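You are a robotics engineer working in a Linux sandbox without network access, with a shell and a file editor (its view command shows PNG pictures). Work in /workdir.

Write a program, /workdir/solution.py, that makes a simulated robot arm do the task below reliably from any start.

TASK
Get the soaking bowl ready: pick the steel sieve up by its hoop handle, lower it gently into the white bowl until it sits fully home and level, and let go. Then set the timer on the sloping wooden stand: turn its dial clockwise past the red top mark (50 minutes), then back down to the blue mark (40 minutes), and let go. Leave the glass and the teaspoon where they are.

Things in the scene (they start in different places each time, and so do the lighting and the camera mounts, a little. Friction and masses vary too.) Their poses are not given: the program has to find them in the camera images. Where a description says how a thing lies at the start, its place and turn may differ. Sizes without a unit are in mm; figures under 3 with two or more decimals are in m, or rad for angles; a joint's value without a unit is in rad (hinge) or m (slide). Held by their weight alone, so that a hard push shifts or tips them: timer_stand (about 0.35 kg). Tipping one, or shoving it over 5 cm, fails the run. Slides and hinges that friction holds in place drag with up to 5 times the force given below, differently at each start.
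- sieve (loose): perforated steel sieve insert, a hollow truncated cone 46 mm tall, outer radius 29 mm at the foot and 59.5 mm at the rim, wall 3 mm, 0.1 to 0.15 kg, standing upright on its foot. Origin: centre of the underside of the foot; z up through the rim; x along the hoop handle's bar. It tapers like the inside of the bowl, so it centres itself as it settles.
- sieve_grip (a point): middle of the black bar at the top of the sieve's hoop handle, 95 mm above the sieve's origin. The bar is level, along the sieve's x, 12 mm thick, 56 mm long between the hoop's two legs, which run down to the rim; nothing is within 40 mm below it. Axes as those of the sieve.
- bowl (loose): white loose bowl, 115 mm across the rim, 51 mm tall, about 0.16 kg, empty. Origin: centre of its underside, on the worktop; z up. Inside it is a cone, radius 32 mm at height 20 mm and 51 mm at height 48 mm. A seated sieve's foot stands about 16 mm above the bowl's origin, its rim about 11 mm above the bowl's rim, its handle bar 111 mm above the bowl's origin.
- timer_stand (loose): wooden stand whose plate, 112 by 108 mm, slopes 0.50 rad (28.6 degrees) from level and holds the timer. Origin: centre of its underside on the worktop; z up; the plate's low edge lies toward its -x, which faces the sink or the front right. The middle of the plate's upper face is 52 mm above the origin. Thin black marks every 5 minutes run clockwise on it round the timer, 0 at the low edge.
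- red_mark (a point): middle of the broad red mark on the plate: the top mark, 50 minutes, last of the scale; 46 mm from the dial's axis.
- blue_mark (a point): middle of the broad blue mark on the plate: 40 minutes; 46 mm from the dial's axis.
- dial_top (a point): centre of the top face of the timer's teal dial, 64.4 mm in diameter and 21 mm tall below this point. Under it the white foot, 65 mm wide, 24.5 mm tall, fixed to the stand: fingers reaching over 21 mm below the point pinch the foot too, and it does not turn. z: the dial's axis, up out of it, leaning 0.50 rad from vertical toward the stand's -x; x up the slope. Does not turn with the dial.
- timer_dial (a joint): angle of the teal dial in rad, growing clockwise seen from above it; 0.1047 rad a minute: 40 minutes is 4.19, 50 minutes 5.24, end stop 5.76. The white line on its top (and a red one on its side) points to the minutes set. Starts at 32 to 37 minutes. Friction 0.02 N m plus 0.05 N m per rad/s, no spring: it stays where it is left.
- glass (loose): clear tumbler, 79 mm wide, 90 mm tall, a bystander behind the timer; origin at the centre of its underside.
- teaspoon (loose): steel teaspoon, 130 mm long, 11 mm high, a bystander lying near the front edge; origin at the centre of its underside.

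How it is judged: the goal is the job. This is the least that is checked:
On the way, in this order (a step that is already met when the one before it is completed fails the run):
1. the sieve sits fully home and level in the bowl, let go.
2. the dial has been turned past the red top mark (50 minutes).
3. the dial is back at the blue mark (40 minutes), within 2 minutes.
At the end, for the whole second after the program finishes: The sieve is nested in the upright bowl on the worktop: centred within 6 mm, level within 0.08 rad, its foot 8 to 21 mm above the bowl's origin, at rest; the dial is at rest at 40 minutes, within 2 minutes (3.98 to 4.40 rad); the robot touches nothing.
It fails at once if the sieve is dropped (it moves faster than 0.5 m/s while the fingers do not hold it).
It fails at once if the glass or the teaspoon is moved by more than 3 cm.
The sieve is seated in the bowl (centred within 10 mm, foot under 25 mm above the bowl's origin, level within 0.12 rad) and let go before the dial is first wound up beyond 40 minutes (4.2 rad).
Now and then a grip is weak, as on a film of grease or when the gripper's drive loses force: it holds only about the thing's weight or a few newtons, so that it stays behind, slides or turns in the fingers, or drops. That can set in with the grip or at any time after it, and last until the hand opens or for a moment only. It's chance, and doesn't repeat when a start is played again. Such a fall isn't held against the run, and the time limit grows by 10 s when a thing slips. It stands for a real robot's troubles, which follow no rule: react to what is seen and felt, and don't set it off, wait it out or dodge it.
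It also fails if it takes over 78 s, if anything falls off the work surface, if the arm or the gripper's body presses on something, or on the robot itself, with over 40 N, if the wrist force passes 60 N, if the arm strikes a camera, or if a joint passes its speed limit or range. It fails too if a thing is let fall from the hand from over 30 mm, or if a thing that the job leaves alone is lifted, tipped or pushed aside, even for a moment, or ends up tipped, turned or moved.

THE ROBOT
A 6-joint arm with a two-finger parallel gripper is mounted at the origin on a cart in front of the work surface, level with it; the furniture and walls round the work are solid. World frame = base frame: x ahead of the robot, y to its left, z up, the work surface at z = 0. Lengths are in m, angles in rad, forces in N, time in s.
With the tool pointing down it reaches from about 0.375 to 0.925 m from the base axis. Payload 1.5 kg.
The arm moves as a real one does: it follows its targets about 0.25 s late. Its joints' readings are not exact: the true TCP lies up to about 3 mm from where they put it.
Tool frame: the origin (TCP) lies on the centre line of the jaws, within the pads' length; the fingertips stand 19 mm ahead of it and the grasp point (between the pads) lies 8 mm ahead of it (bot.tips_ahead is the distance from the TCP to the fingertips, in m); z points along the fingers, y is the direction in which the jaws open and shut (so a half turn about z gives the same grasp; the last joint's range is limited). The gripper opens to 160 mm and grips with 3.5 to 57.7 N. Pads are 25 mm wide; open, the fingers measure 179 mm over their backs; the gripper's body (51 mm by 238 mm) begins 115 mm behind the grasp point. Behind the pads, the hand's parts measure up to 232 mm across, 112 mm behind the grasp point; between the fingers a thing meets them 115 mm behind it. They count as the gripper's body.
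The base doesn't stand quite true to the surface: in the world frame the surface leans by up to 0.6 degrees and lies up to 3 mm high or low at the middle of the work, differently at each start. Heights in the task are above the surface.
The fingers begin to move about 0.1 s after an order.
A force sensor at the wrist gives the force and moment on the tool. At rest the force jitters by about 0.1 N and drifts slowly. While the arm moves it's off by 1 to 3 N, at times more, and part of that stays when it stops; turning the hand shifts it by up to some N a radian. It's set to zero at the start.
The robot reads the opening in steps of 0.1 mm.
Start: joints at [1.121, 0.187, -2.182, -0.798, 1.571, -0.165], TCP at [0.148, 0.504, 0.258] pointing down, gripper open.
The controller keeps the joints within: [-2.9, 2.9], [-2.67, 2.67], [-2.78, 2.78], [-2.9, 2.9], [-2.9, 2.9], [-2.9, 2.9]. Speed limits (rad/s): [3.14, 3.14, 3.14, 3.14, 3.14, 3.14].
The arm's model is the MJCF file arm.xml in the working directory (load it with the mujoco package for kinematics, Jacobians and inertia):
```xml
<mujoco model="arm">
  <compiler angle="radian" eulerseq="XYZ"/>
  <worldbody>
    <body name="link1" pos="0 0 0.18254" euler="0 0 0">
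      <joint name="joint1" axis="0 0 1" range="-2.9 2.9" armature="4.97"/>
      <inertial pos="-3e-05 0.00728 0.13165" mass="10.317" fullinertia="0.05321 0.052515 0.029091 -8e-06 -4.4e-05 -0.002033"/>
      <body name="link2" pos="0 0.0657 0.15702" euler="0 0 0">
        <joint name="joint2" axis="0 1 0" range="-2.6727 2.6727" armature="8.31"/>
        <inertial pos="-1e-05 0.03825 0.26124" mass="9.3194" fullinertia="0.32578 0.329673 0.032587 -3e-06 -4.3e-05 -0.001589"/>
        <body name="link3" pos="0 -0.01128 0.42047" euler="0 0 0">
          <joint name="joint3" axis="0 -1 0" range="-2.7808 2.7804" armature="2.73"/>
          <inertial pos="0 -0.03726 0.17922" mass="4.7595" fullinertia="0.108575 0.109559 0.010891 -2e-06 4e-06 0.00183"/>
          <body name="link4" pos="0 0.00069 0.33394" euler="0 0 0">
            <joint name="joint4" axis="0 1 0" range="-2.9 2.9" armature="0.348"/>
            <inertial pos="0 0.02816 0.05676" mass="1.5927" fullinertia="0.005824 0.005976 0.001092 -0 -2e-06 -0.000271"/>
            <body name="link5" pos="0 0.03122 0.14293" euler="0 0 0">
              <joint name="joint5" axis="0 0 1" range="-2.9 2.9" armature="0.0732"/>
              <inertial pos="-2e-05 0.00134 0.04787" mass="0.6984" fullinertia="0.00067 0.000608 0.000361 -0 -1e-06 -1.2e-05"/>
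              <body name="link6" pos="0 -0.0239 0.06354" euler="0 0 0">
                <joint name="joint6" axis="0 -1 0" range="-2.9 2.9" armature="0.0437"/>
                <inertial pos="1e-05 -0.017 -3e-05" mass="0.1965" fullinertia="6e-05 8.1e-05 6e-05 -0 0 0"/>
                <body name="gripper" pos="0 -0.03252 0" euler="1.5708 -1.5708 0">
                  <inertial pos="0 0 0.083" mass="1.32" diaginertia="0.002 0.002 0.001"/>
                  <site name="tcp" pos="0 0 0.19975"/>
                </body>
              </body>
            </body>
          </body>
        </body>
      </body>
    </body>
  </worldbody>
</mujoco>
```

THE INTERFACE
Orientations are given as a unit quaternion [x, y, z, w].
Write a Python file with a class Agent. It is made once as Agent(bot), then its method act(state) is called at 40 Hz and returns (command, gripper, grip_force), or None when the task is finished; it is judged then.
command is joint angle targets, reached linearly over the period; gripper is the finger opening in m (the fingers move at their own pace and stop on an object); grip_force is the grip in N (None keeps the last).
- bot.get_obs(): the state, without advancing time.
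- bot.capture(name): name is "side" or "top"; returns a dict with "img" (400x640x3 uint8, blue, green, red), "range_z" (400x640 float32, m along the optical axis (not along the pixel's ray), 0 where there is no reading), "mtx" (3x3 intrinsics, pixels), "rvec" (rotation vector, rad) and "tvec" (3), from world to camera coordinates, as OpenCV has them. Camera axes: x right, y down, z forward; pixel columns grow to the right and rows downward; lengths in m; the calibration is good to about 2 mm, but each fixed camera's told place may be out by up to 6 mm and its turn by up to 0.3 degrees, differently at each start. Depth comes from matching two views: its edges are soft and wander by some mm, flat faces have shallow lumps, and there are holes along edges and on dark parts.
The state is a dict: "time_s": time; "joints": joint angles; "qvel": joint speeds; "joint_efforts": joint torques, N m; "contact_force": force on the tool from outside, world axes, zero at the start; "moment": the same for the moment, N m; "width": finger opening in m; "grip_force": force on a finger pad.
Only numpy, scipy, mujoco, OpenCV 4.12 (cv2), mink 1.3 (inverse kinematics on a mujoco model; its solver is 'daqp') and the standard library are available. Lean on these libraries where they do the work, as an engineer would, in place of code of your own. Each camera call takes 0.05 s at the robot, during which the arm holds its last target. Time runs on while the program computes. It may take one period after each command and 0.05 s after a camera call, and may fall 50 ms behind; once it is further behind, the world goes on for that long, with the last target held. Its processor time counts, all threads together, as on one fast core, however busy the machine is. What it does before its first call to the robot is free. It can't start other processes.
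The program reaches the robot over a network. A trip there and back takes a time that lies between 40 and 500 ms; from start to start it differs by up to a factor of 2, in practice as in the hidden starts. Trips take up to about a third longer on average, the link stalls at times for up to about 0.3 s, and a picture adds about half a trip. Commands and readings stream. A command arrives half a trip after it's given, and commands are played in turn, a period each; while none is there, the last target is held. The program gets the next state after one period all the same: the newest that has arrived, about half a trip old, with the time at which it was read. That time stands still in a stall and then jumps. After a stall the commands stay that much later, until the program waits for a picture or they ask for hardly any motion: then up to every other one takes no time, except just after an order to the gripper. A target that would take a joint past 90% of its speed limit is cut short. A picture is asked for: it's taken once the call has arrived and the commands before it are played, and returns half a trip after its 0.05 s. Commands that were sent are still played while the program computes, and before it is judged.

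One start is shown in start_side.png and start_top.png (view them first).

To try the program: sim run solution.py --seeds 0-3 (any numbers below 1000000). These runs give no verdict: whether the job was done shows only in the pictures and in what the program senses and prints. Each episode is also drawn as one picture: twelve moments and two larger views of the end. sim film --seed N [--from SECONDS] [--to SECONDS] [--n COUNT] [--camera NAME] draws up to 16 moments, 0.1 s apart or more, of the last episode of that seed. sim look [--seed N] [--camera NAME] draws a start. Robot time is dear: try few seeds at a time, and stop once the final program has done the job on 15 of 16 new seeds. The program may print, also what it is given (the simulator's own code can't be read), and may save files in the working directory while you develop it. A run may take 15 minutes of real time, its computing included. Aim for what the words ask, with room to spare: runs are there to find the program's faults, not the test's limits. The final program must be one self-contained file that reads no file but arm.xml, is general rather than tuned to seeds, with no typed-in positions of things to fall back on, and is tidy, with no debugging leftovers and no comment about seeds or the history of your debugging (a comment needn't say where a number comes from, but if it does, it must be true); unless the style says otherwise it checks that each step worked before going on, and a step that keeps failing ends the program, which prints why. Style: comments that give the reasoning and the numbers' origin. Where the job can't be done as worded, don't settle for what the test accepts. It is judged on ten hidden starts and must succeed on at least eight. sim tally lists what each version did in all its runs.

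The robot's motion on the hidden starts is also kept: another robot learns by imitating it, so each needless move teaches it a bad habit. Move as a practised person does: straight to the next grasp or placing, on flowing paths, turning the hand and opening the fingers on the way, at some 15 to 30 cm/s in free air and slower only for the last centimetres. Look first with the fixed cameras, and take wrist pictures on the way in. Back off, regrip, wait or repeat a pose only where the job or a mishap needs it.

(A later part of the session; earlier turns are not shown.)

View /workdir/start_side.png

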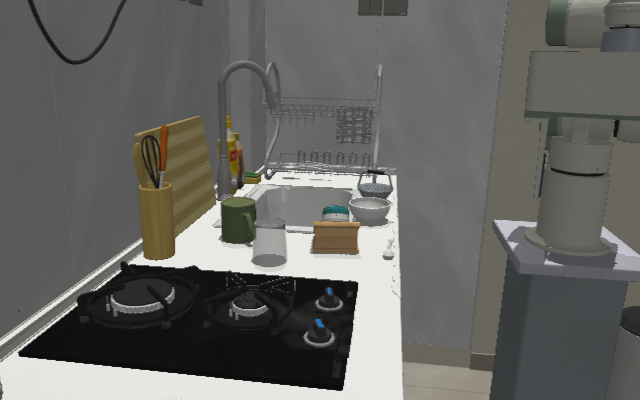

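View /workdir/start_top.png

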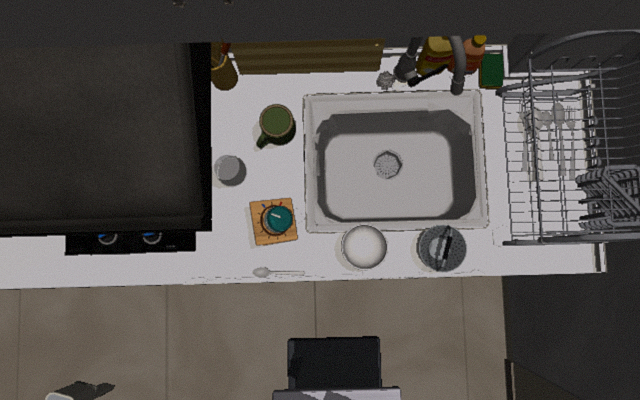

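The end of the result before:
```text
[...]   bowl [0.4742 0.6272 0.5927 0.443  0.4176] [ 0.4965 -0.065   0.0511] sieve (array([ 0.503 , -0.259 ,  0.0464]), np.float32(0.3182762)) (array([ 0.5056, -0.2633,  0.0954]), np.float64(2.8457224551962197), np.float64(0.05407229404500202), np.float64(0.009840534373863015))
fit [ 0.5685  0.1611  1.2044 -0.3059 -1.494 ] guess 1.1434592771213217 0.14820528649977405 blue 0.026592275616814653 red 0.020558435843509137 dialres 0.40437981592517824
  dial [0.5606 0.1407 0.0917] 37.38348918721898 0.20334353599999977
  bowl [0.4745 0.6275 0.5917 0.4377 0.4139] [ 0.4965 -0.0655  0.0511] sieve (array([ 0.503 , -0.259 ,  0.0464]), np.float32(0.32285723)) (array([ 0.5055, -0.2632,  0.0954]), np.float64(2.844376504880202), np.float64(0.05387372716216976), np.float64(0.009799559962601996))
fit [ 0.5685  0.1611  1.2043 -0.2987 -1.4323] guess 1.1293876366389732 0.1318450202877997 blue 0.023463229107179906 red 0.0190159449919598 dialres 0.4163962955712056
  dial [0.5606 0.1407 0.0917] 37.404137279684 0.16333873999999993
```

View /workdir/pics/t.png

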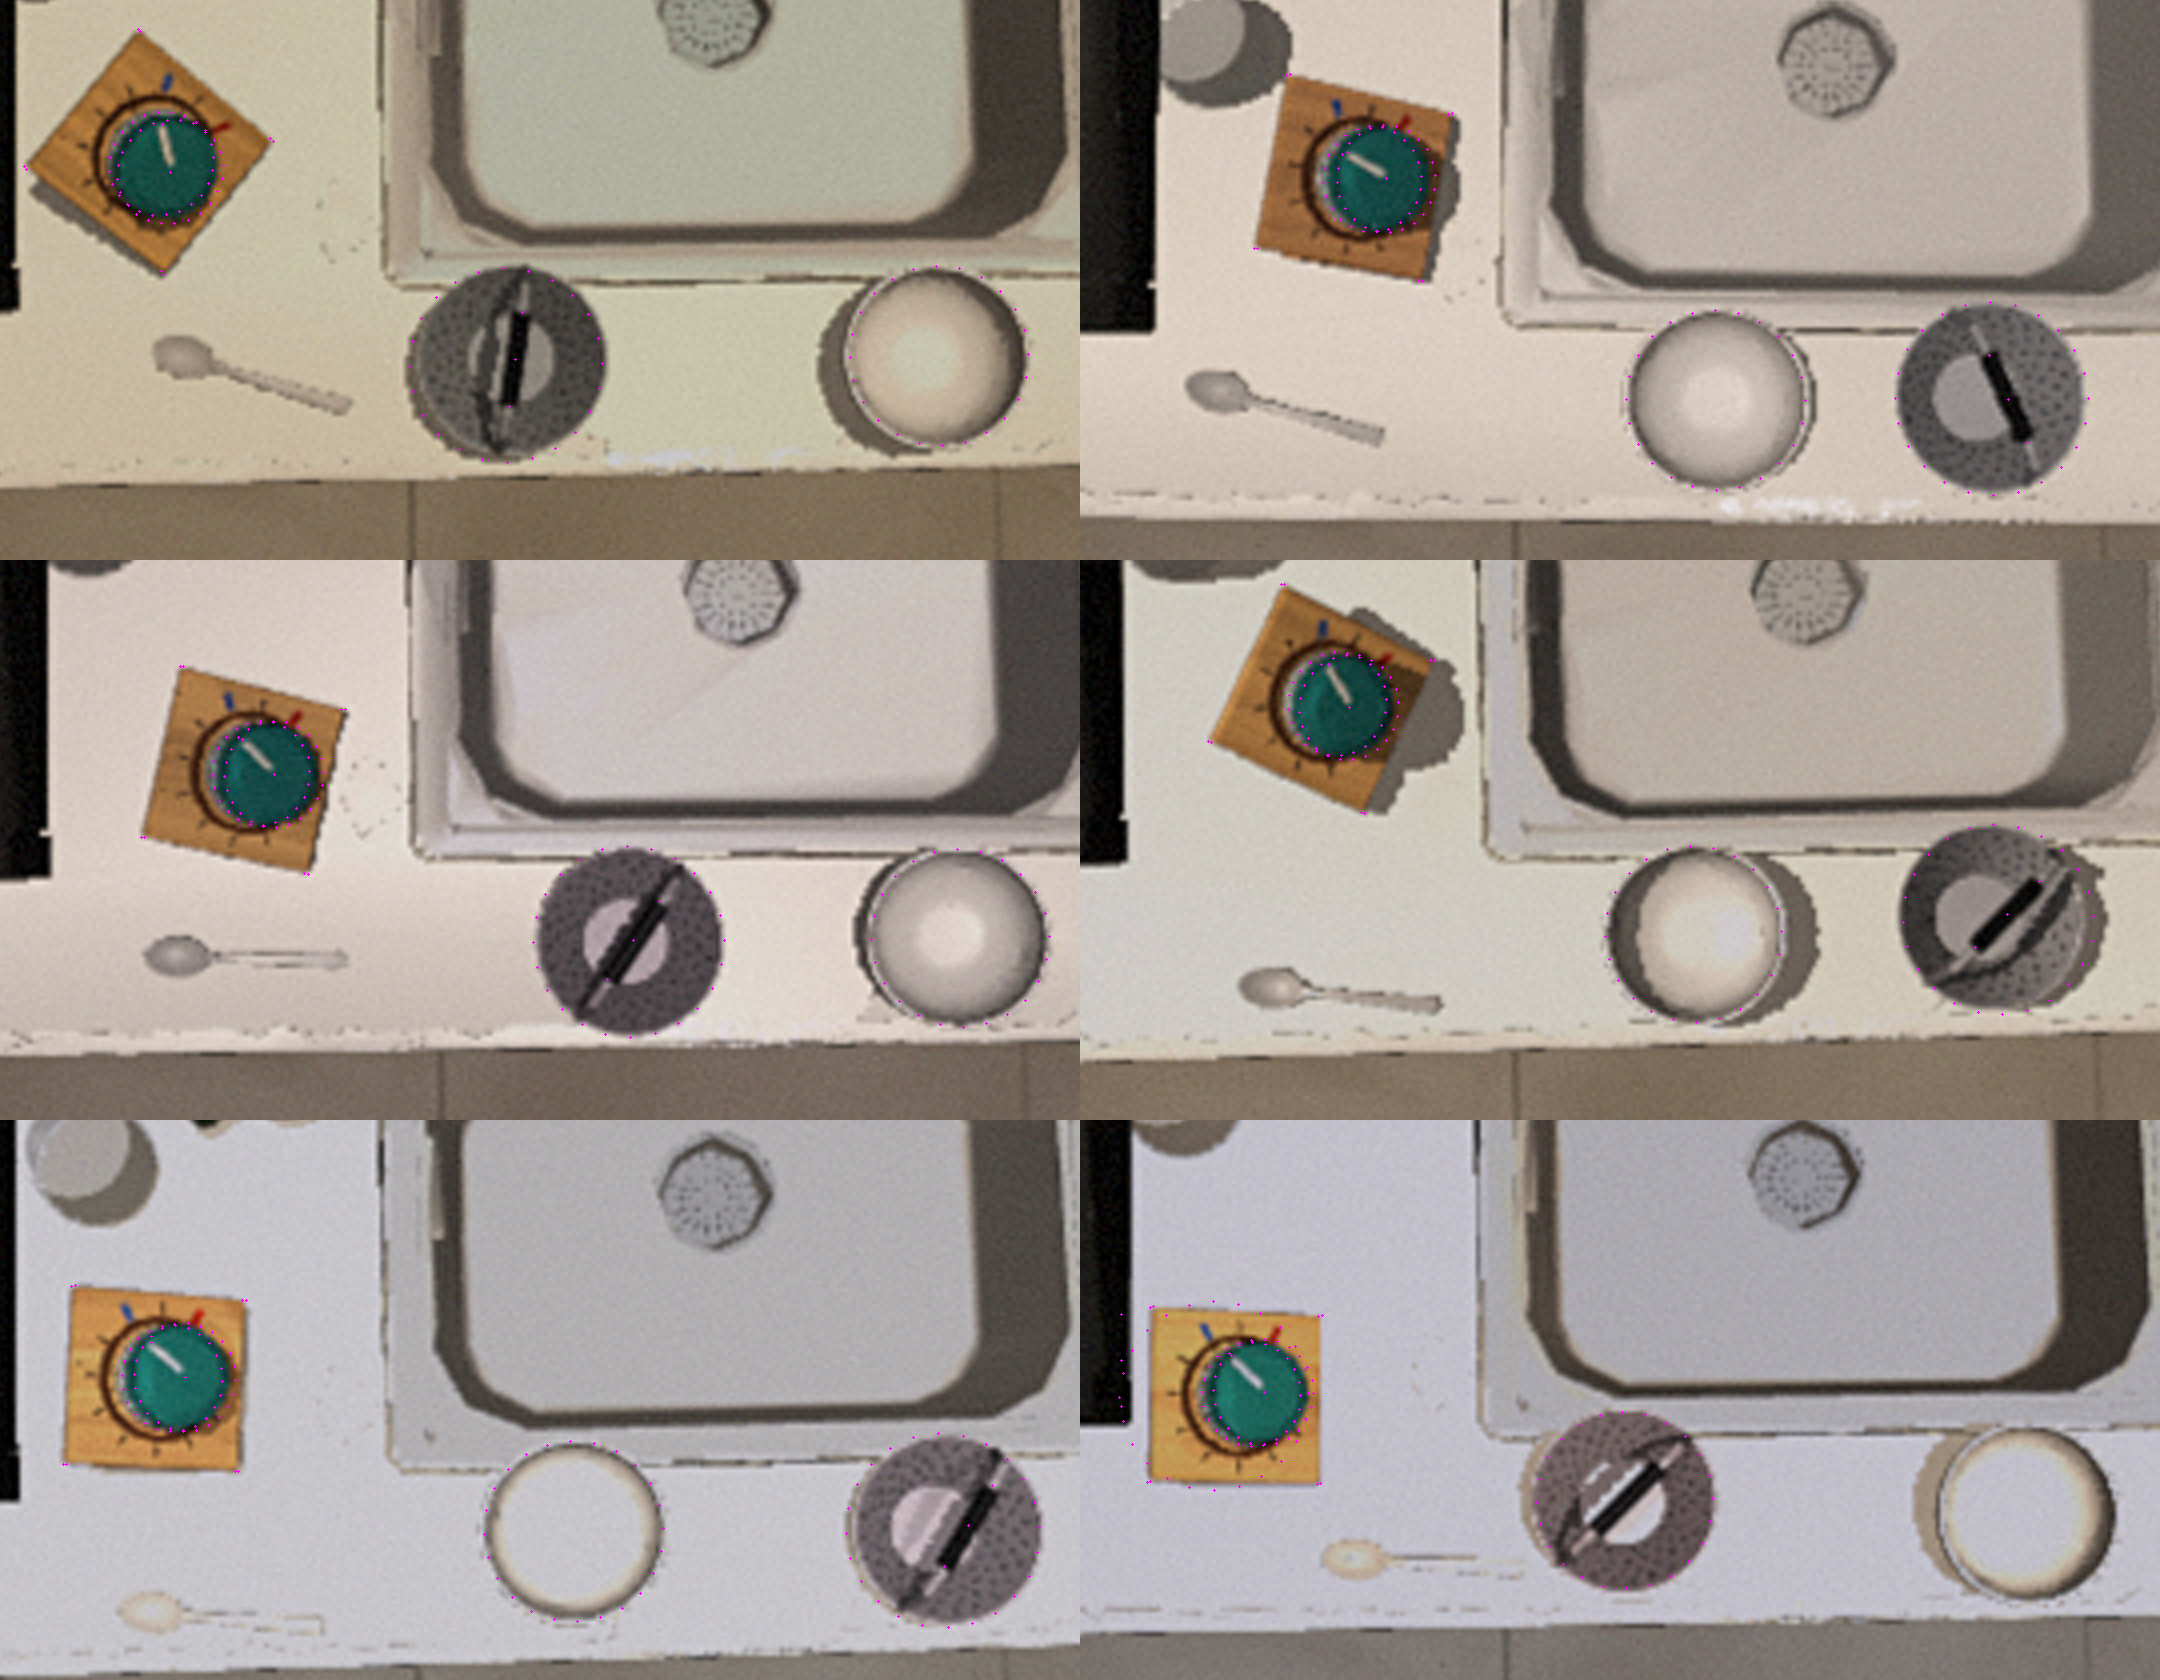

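```bash
cd /workdir; cat > mot.py <<'E'
import mink
from scipy.ndimage import gaussian_filter1d
from scipy.spatial.transform import Slerp
DT=0.025
class Arm:
    def __init__(self):
        self.model = mujoco.MjModel.from_xml_path("arm.xml")
        self.data = mujoco.MjData(self.model)
        self.config = mink.Configuration(self.model)
        self.task = mink.FrameTask("tcp", "site", position_cost=1.0, orientation_cost=0.3)
    def fk(self, q):
        self.data.qpos[:] = q
        mujoco.mj_kinematics(self.model, self.data)
        return self.data.site_xpos[0].copy(), self.data.site_xmat[0].reshape(3, 3).copy()
    def ik(self, p, R, q, rounds=2):
        self.config.update(q)
        self.task.set_target(mink.SE3.from_rotation_and_translation(mink.SO3.from_matrix(R), p))
        for _ in range(rounds):
            self.config.integrate_inplace(mink.solve_ik(self.config, [self.task], 1.0, "daqp", damping=1e-6), 1.0)
        return self.config.q.copy()
def hand(z,y):
    return np.c_[np.cross(y,z),y,z]
E
cat per.py mot.py > ex.py; cat >> ex.py <<'E'
import pickle,os
class Agent:
    def __init__(s,bot):
        s.arm=Arm(); s.bot=bot; s.st=bot.get_obs(); s.q=s.st['joints'].copy(); s.w=.16; s.f=20; s.g=s.run(); s.log=[]; s.shots=[]
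        s.p,s.R=s.arm.fk(s.q); print(s.p,s.R)
    def act(s,st):
        s.st=st
        try: next(s.g)
        except StopIteration:
            pickle.dump((s.log,s.shots),open(f'/workdir/data/e{len(os.listdir("/workdir/data"))}.pkl','wb')); return None
        s.log.append((st,s.q,s.w)); return s.q,s.w,s.f
    def wait(s,t):
        for _ in range(int(t/DT)): yield
    def move(s,p,R,T,polar=False):
        p0=s.p; sl=Slerp([0,1],Rotation.from_matrix([s.R,R]))
        for u in np.linspace(0,1,int(T/DT)+1)[1:]:
            u=min(1,u**3*(10-15*u+6*u*u)); s.p=p0+(p-p0)*u
            if polar: s.p[:2]*=(np.hypot(*p0[:2])*(1-u)+u*np.hypot(*p[:2]))/np.hypot(*s.p[:2])
            s.R=sl(u).as_matrix(); s.q=s.arm.ik(s.p,s.R,s.q); yield
    def snap(s,name,t=.7):
        yield from s.wait(t)
        s.shots.append((name,s.st,s.bot.capture('top'),s.bot.capture('side'))); print(name,s.st['time_s'],s.q.round(2),s.st['width'],s.st['contact_force'].round(2))
    def run(s):
        yield from s.snap('start',0)
        V=View(s.shots[0][2]);P=V.cloud();pl,mid=fit_surface(P);f=[x for x in find_vessels(P,pl) if x[3]>.5]
        height=lambda p:(p[:2]-[.55,0])@pl[:2]
        sv,b=sorted(f[:2],key=lambda x:-x[2])
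        B=fit_rim(V,np.r_[b[0],height(b[0])+BOWL_H],.0535)[0]
        bar,yaw,_,_=fit_bar(V,np.r_[sv[0],height(sv[0])+BAR_H])
        top,D,M=find_timer(V,height);a=read_dial(V,top,D)
        y=np.array([-np.sin(yaw),np.cos(yaw),0]); y*=np.sign(y@s.R[:,1]); R=hand(-UP,y); s.w=.05
        yield from s.move(bar+UP*.08,R,3,True); yield from s.snap('above')
        yield from s.move(bar+UP*.005,R,1); yield from s.snap('at')
        s.w=0; yield from s.snap('grip',1.2)
        yield from s.move(s.p+UP*.07,R,1); yield from s.snap('lift')
        seat=B+UP*(.111-BOWL_H+.005)
        yield from s.move(np.r_[seat[:2],s.p[2]],R,1.3); yield from s.snap('over')
        yield from s.move(seat+UP*.012,R,.8); yield from s.wait(.6)
        yield from s.move(seat-UP*.002,R,1.5); yield from s.snap('seat')
        s.w=.05; yield from s.wait(.7); yield from s.move(s.p+UP*.07,R,.8); yield from s.snap('free')
        s.w=.1; turn=RED+.2-a; n=D[:,2]
        y=rot(n,turn/2)@D[:,1]; y*=np.sign(y@s.R[:,1]); R=hand(-n,y)
        yield from s.move(top+n*.07,R,2); yield from s.snap('pre')
        yield from s.move(top+n*.005,R,1); yield from s.snap('dial')
        s.w=0;s.f=12; yield from s.snap('dgrip',1.2)
        yield from s.move(s.p,rot(n,-turn)@R,3); yield from s.snap('red')
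        yield from s.move(s.p,rot(n,a-BLUE)@R,2); yield from s.snap('blue')
        s.w=.1; yield from s.wait(.7); yield from s.move(s.p+n*.08,s.R,1); yield from s.snap('end')
E
sim run ex.py --seeds 0-1; ls data pics
```

```text
seed 0: ran (42.71 s, 0.12 s of it while the program computed)
  peaks (forces smoothed over 0.04 s; joint_speed as a share of its limit): {'wrist_N': 12.43, 'joint_speed': 0.44}
  printed:
    [0.14509333 0.49886183 0.25274455] [[ 0.28091186  0.95971395 -0.00613719]
     [ 0.95963448 -0.280969   -0.0125732 ]
     [-0.01379104 -0.0023575  -0.99990212]]
    start 0.0 [ 1.12  0.19 -2.19 -0.79  1.57 -0.17] 0.16000799999999998 [0. 0. 0.]
    fit [ 0.63618165  0.15486184  1.40123145 -0.37779203 -1.38475914] guess 1.3837883567539389 0.19731519923725993 blue 0.5919786979492736 red 0.009847818476321102 dialres 0.3844537963148524
    above 4.425 [-0.6   0.44 -2.19 -1.06  1.57 -1.  ] 0.049946 [ 2.68 -1.92 -0.27]
    at 6.9 [-0.6   0.64 -2.23 -1.3   1.57 -1.  ] 0.049946 [ 2.49 -1.95  0.26]
    grip 8.8333 [-0.6   0.64 -2.23 -1.3   1.57 -1.  ] 0.011526 [ 2.67 -1.93  0.05]
    lift 11.3333 [-0.6   0.45 -2.2  -1.07  1.57 -1.  ] 0.011526 [ 2.43 -2.17 -1.66]
    over 14.175 [-0.31  0.38 -2.34 -1.15  1.57 -0.71] 0.011526 [ 2.58 -1.85 -1.26]
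    seat 18.5083 [-0.31  0.56 -2.38 -1.36  1.57 -0.71] 0.011526 [-1.28 -1.4  11.7 ]
    free 21.45 [-0.31  0.34 -2.33 -1.1   1.57 -0.71] 0.049946 [ 2.76 -1.9  -0.01]
    pre 24.8917 [-0.18  0.63 -2.06 -1.11  2.07  0.59] 0.100005 [ 2.24 -5.99 -1.05]
    dial 27.3833 [-0.13  0.79 -2.05 -1.29  2.07  0.65] 0.100005 [ 2.47 -6.1  -1.04]
    dgrip 29.3583 [-0.13  0.79 -2.05 -1.29  2.07  0.65] 0.064071 [ 2.4  -6.19 -2.66]
    red 33.8083 [-0.13  0.79 -2.05 -1.29  2.07  2.59] 0.064071 [-4.7  -5.18 -1.79]
    blue 37.3167 [-0.13  0.79 -2.05 -1.29  2.07  1.34] 0.064071 [ 0.56 -7.63 -3.23]
    end 40.4417 [-0.19  0.59 -2.06 -1.07  2.07  1.27] 0.100005 [ 0.07 -7.27 -1.81]
seed 1: ran (40.55 s, 0.06 s of it while the program computed)
  peaks (forces smoothed over 0.04 s; joint_speed as a share of its limit): {'wrist_N': 15.08, 'joint_speed': 0.56}
  printed:
    [0.14485785 0.49848962 0.25007495] [[ 0.28082267  0.95972269 -0.00842568]
     [ 0.95957272 -0.28093042 -0.0172713 ]
     [-0.01894269 -0.00323488 -0.99981534]]
    start 0.0 [ 1.12  0.19 -2.19 -0.79  1.57 -0.17] 0.16000799999999998 [0. 0. 0.]
    fit [ 0.62193657  0.21322909  0.86896669 -0.40612941 -1.42579795] guess 0.820159225162138 0.1467819194399851 blue 0.02410620869789515 red 0.00929874522168106 dialres 0.4527604899372015
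    above 4.3167 [-0.19  0.34 -2.38 -1.15  1.57 -0.03] 0.049946 [-3.61  0.39 -0.38]
    at 6.6167 [-0.19  0.6  -2.42 -1.44  1.57 -0.03] 0.049946 [-3.68  0.36 -0.31]
    grip 8.475 [-0.19  0.6  -2.42 -1.44  1.57 -0.03] 0.011526 [-3.51 -0.01  0.05]
    lift 10.7917 [-0.19  0.36 -2.38 -1.17  1.57 -0.03] 0.011526 [-3.59  0.38 -1.55]
    over 13.3833 [-0.66  0.45 -2.19 -1.07  1.57 -0.5 ] 0.011526 [-3.63  0.52 -1.5 ]
    seat 17.5833 [-0.66  0.6  -2.22 -1.25  1.57 -0.5 ] 0.011526 [-5.38 -0.69  7.02]
    free 20.3333 [-0.66  0.41 -2.18 -1.02  1.57 -0.5 ] 0.049946 [-3.68  0.2  -0.56]
    pre 23.675 [-0.02  0.76 -2.32 -1.84  1.95  1.51] 0.100005 [-4.66  2.81 -0.66]
    dial 25.9833 [ 0.03  0.95 -2.21 -1.94  1.94  1.56] 0.100005 [-4.57  2.98 -0.7 ]
    dgrip 27.7917 [ 0.03  0.95 -2.21 -1.94  1.94  1.56] 0.064071 [-5.4   1.25  4.82]
    red 32.1667 [-0.06  0.89 -2.21 -1.77  2.04  2.9 ] 0.064071 [-1.09  6.76 10.01]
    blue 35.4833 [ 0.03  0.95 -2.21 -1.94  1.94  1.93] 0.064071 [-6.79  5.44 10.5 ]
    end 38.4917 [-0.03  0.71 -2.34 -1.81  1.96  1.87] 0.100005 [-3.67  3.41 -0.3 ]
seed 0 drawn, picture: /workdir/pics/film_10_0.png
seed 1 drawn, picture: /workdir/pics/film_10_1.png
2 run
data:
e8.pkl
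e9.pkl
g0.pkl
g1.pkl
g2.pkl
g3.pkl
g4.pkl
g5.pkl
g6.pkl
g7.pkl

pics:
film_10_0.png
film_10_1.png
s.png
t.png
```

View /workdir/pics/film_10_0.png

```bash
cd /workdir; cat > v4.py <<'E'
from ex import *
A=Arm()
for f,o in (('e8','t'),('e9','s')):
  log,shots=pickle.load(open(f'data/{f}.pkl','rb'))
  rows=[]
  for cam,hf in((2,70),(3,70)):
    T=[]
    for n,st,*c in shots:
      if n in('above','lift','free','dgrip'):continue
      V=View(c[cam-2]);p,R=A.fk(st['joints']);u,v=V.project(p-R[:,2]*.07).round().astype(int)
      im=cv2.resize(c[cam-2]['img'],None,fx=2.5,fy=2.5,interpolation=cv2.INTER_CUBIC)
      cv2.circle(im,tuple(((V.project(p)+.5)*2.5).astype(int).tolist()),2,(255,0,255),-1)
      im=cv2.getRectSubPix(im,(400,400),(u*2.5,v*2.5));cv2.putText(im,n,(5,20),0,.7,(0,255,255),2);T.append(im)
    T=T[1:]+T[:1]
    rows+=[np.hstack(T[:5]),np.hstack(T[5:10])]
  cv2.imwrite(f'pics/{o}.png',np.vstack(rows))
E
python v4.py; python -c "import matplotlib"
```

View /workdir/pics/t.png

View /workdir/pics/s.png

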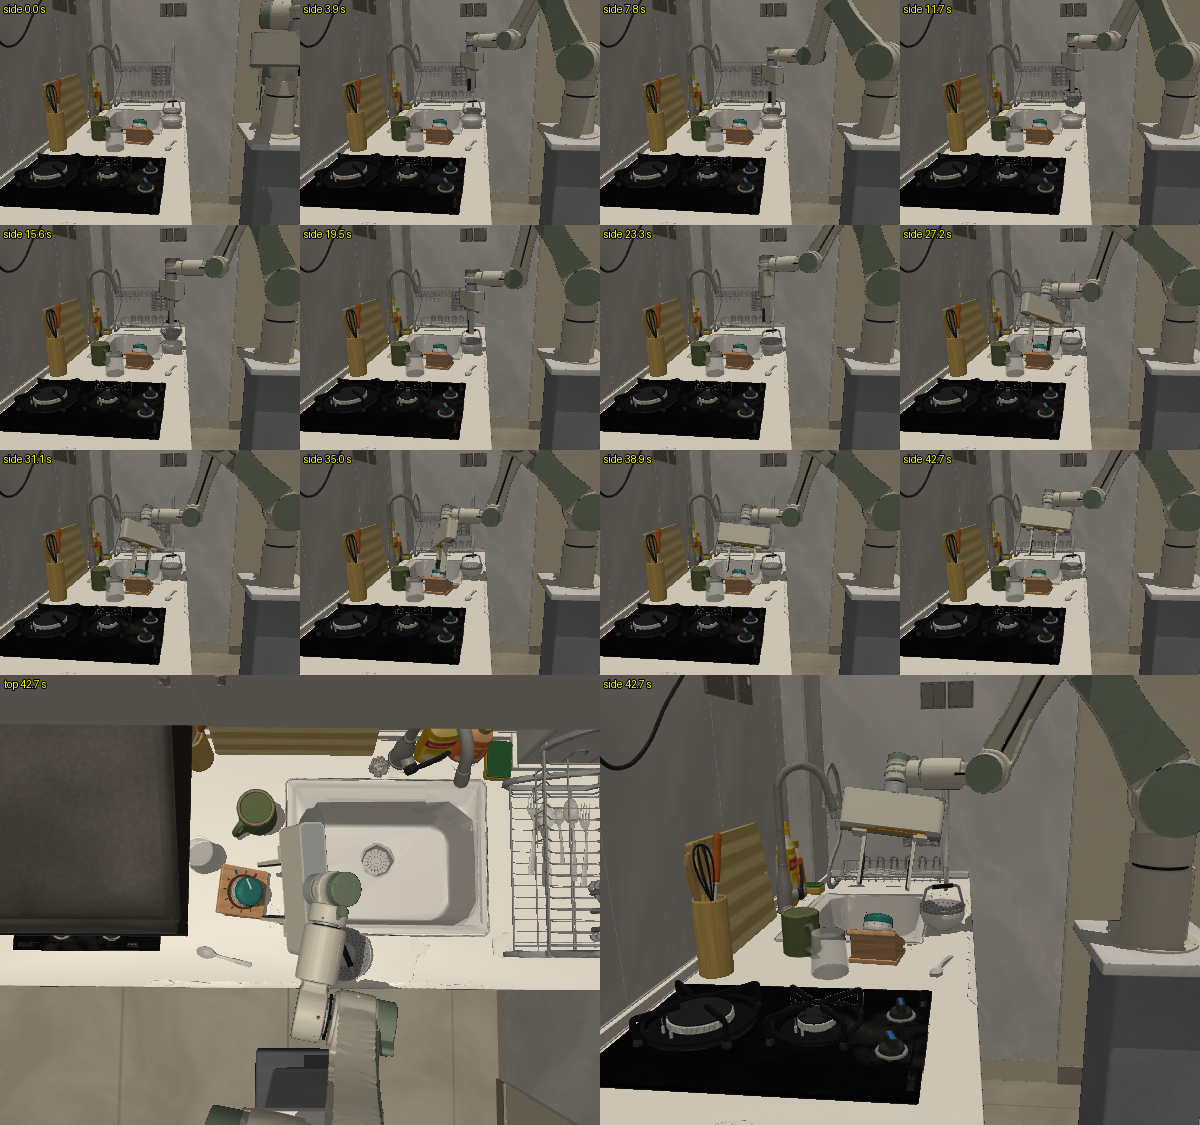

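```text
Traceback (most recent call last):
  File "<string>", line 1, in <module>
    import matplotlib
ModuleNotFoundError: No module named 'matplotlib'
```

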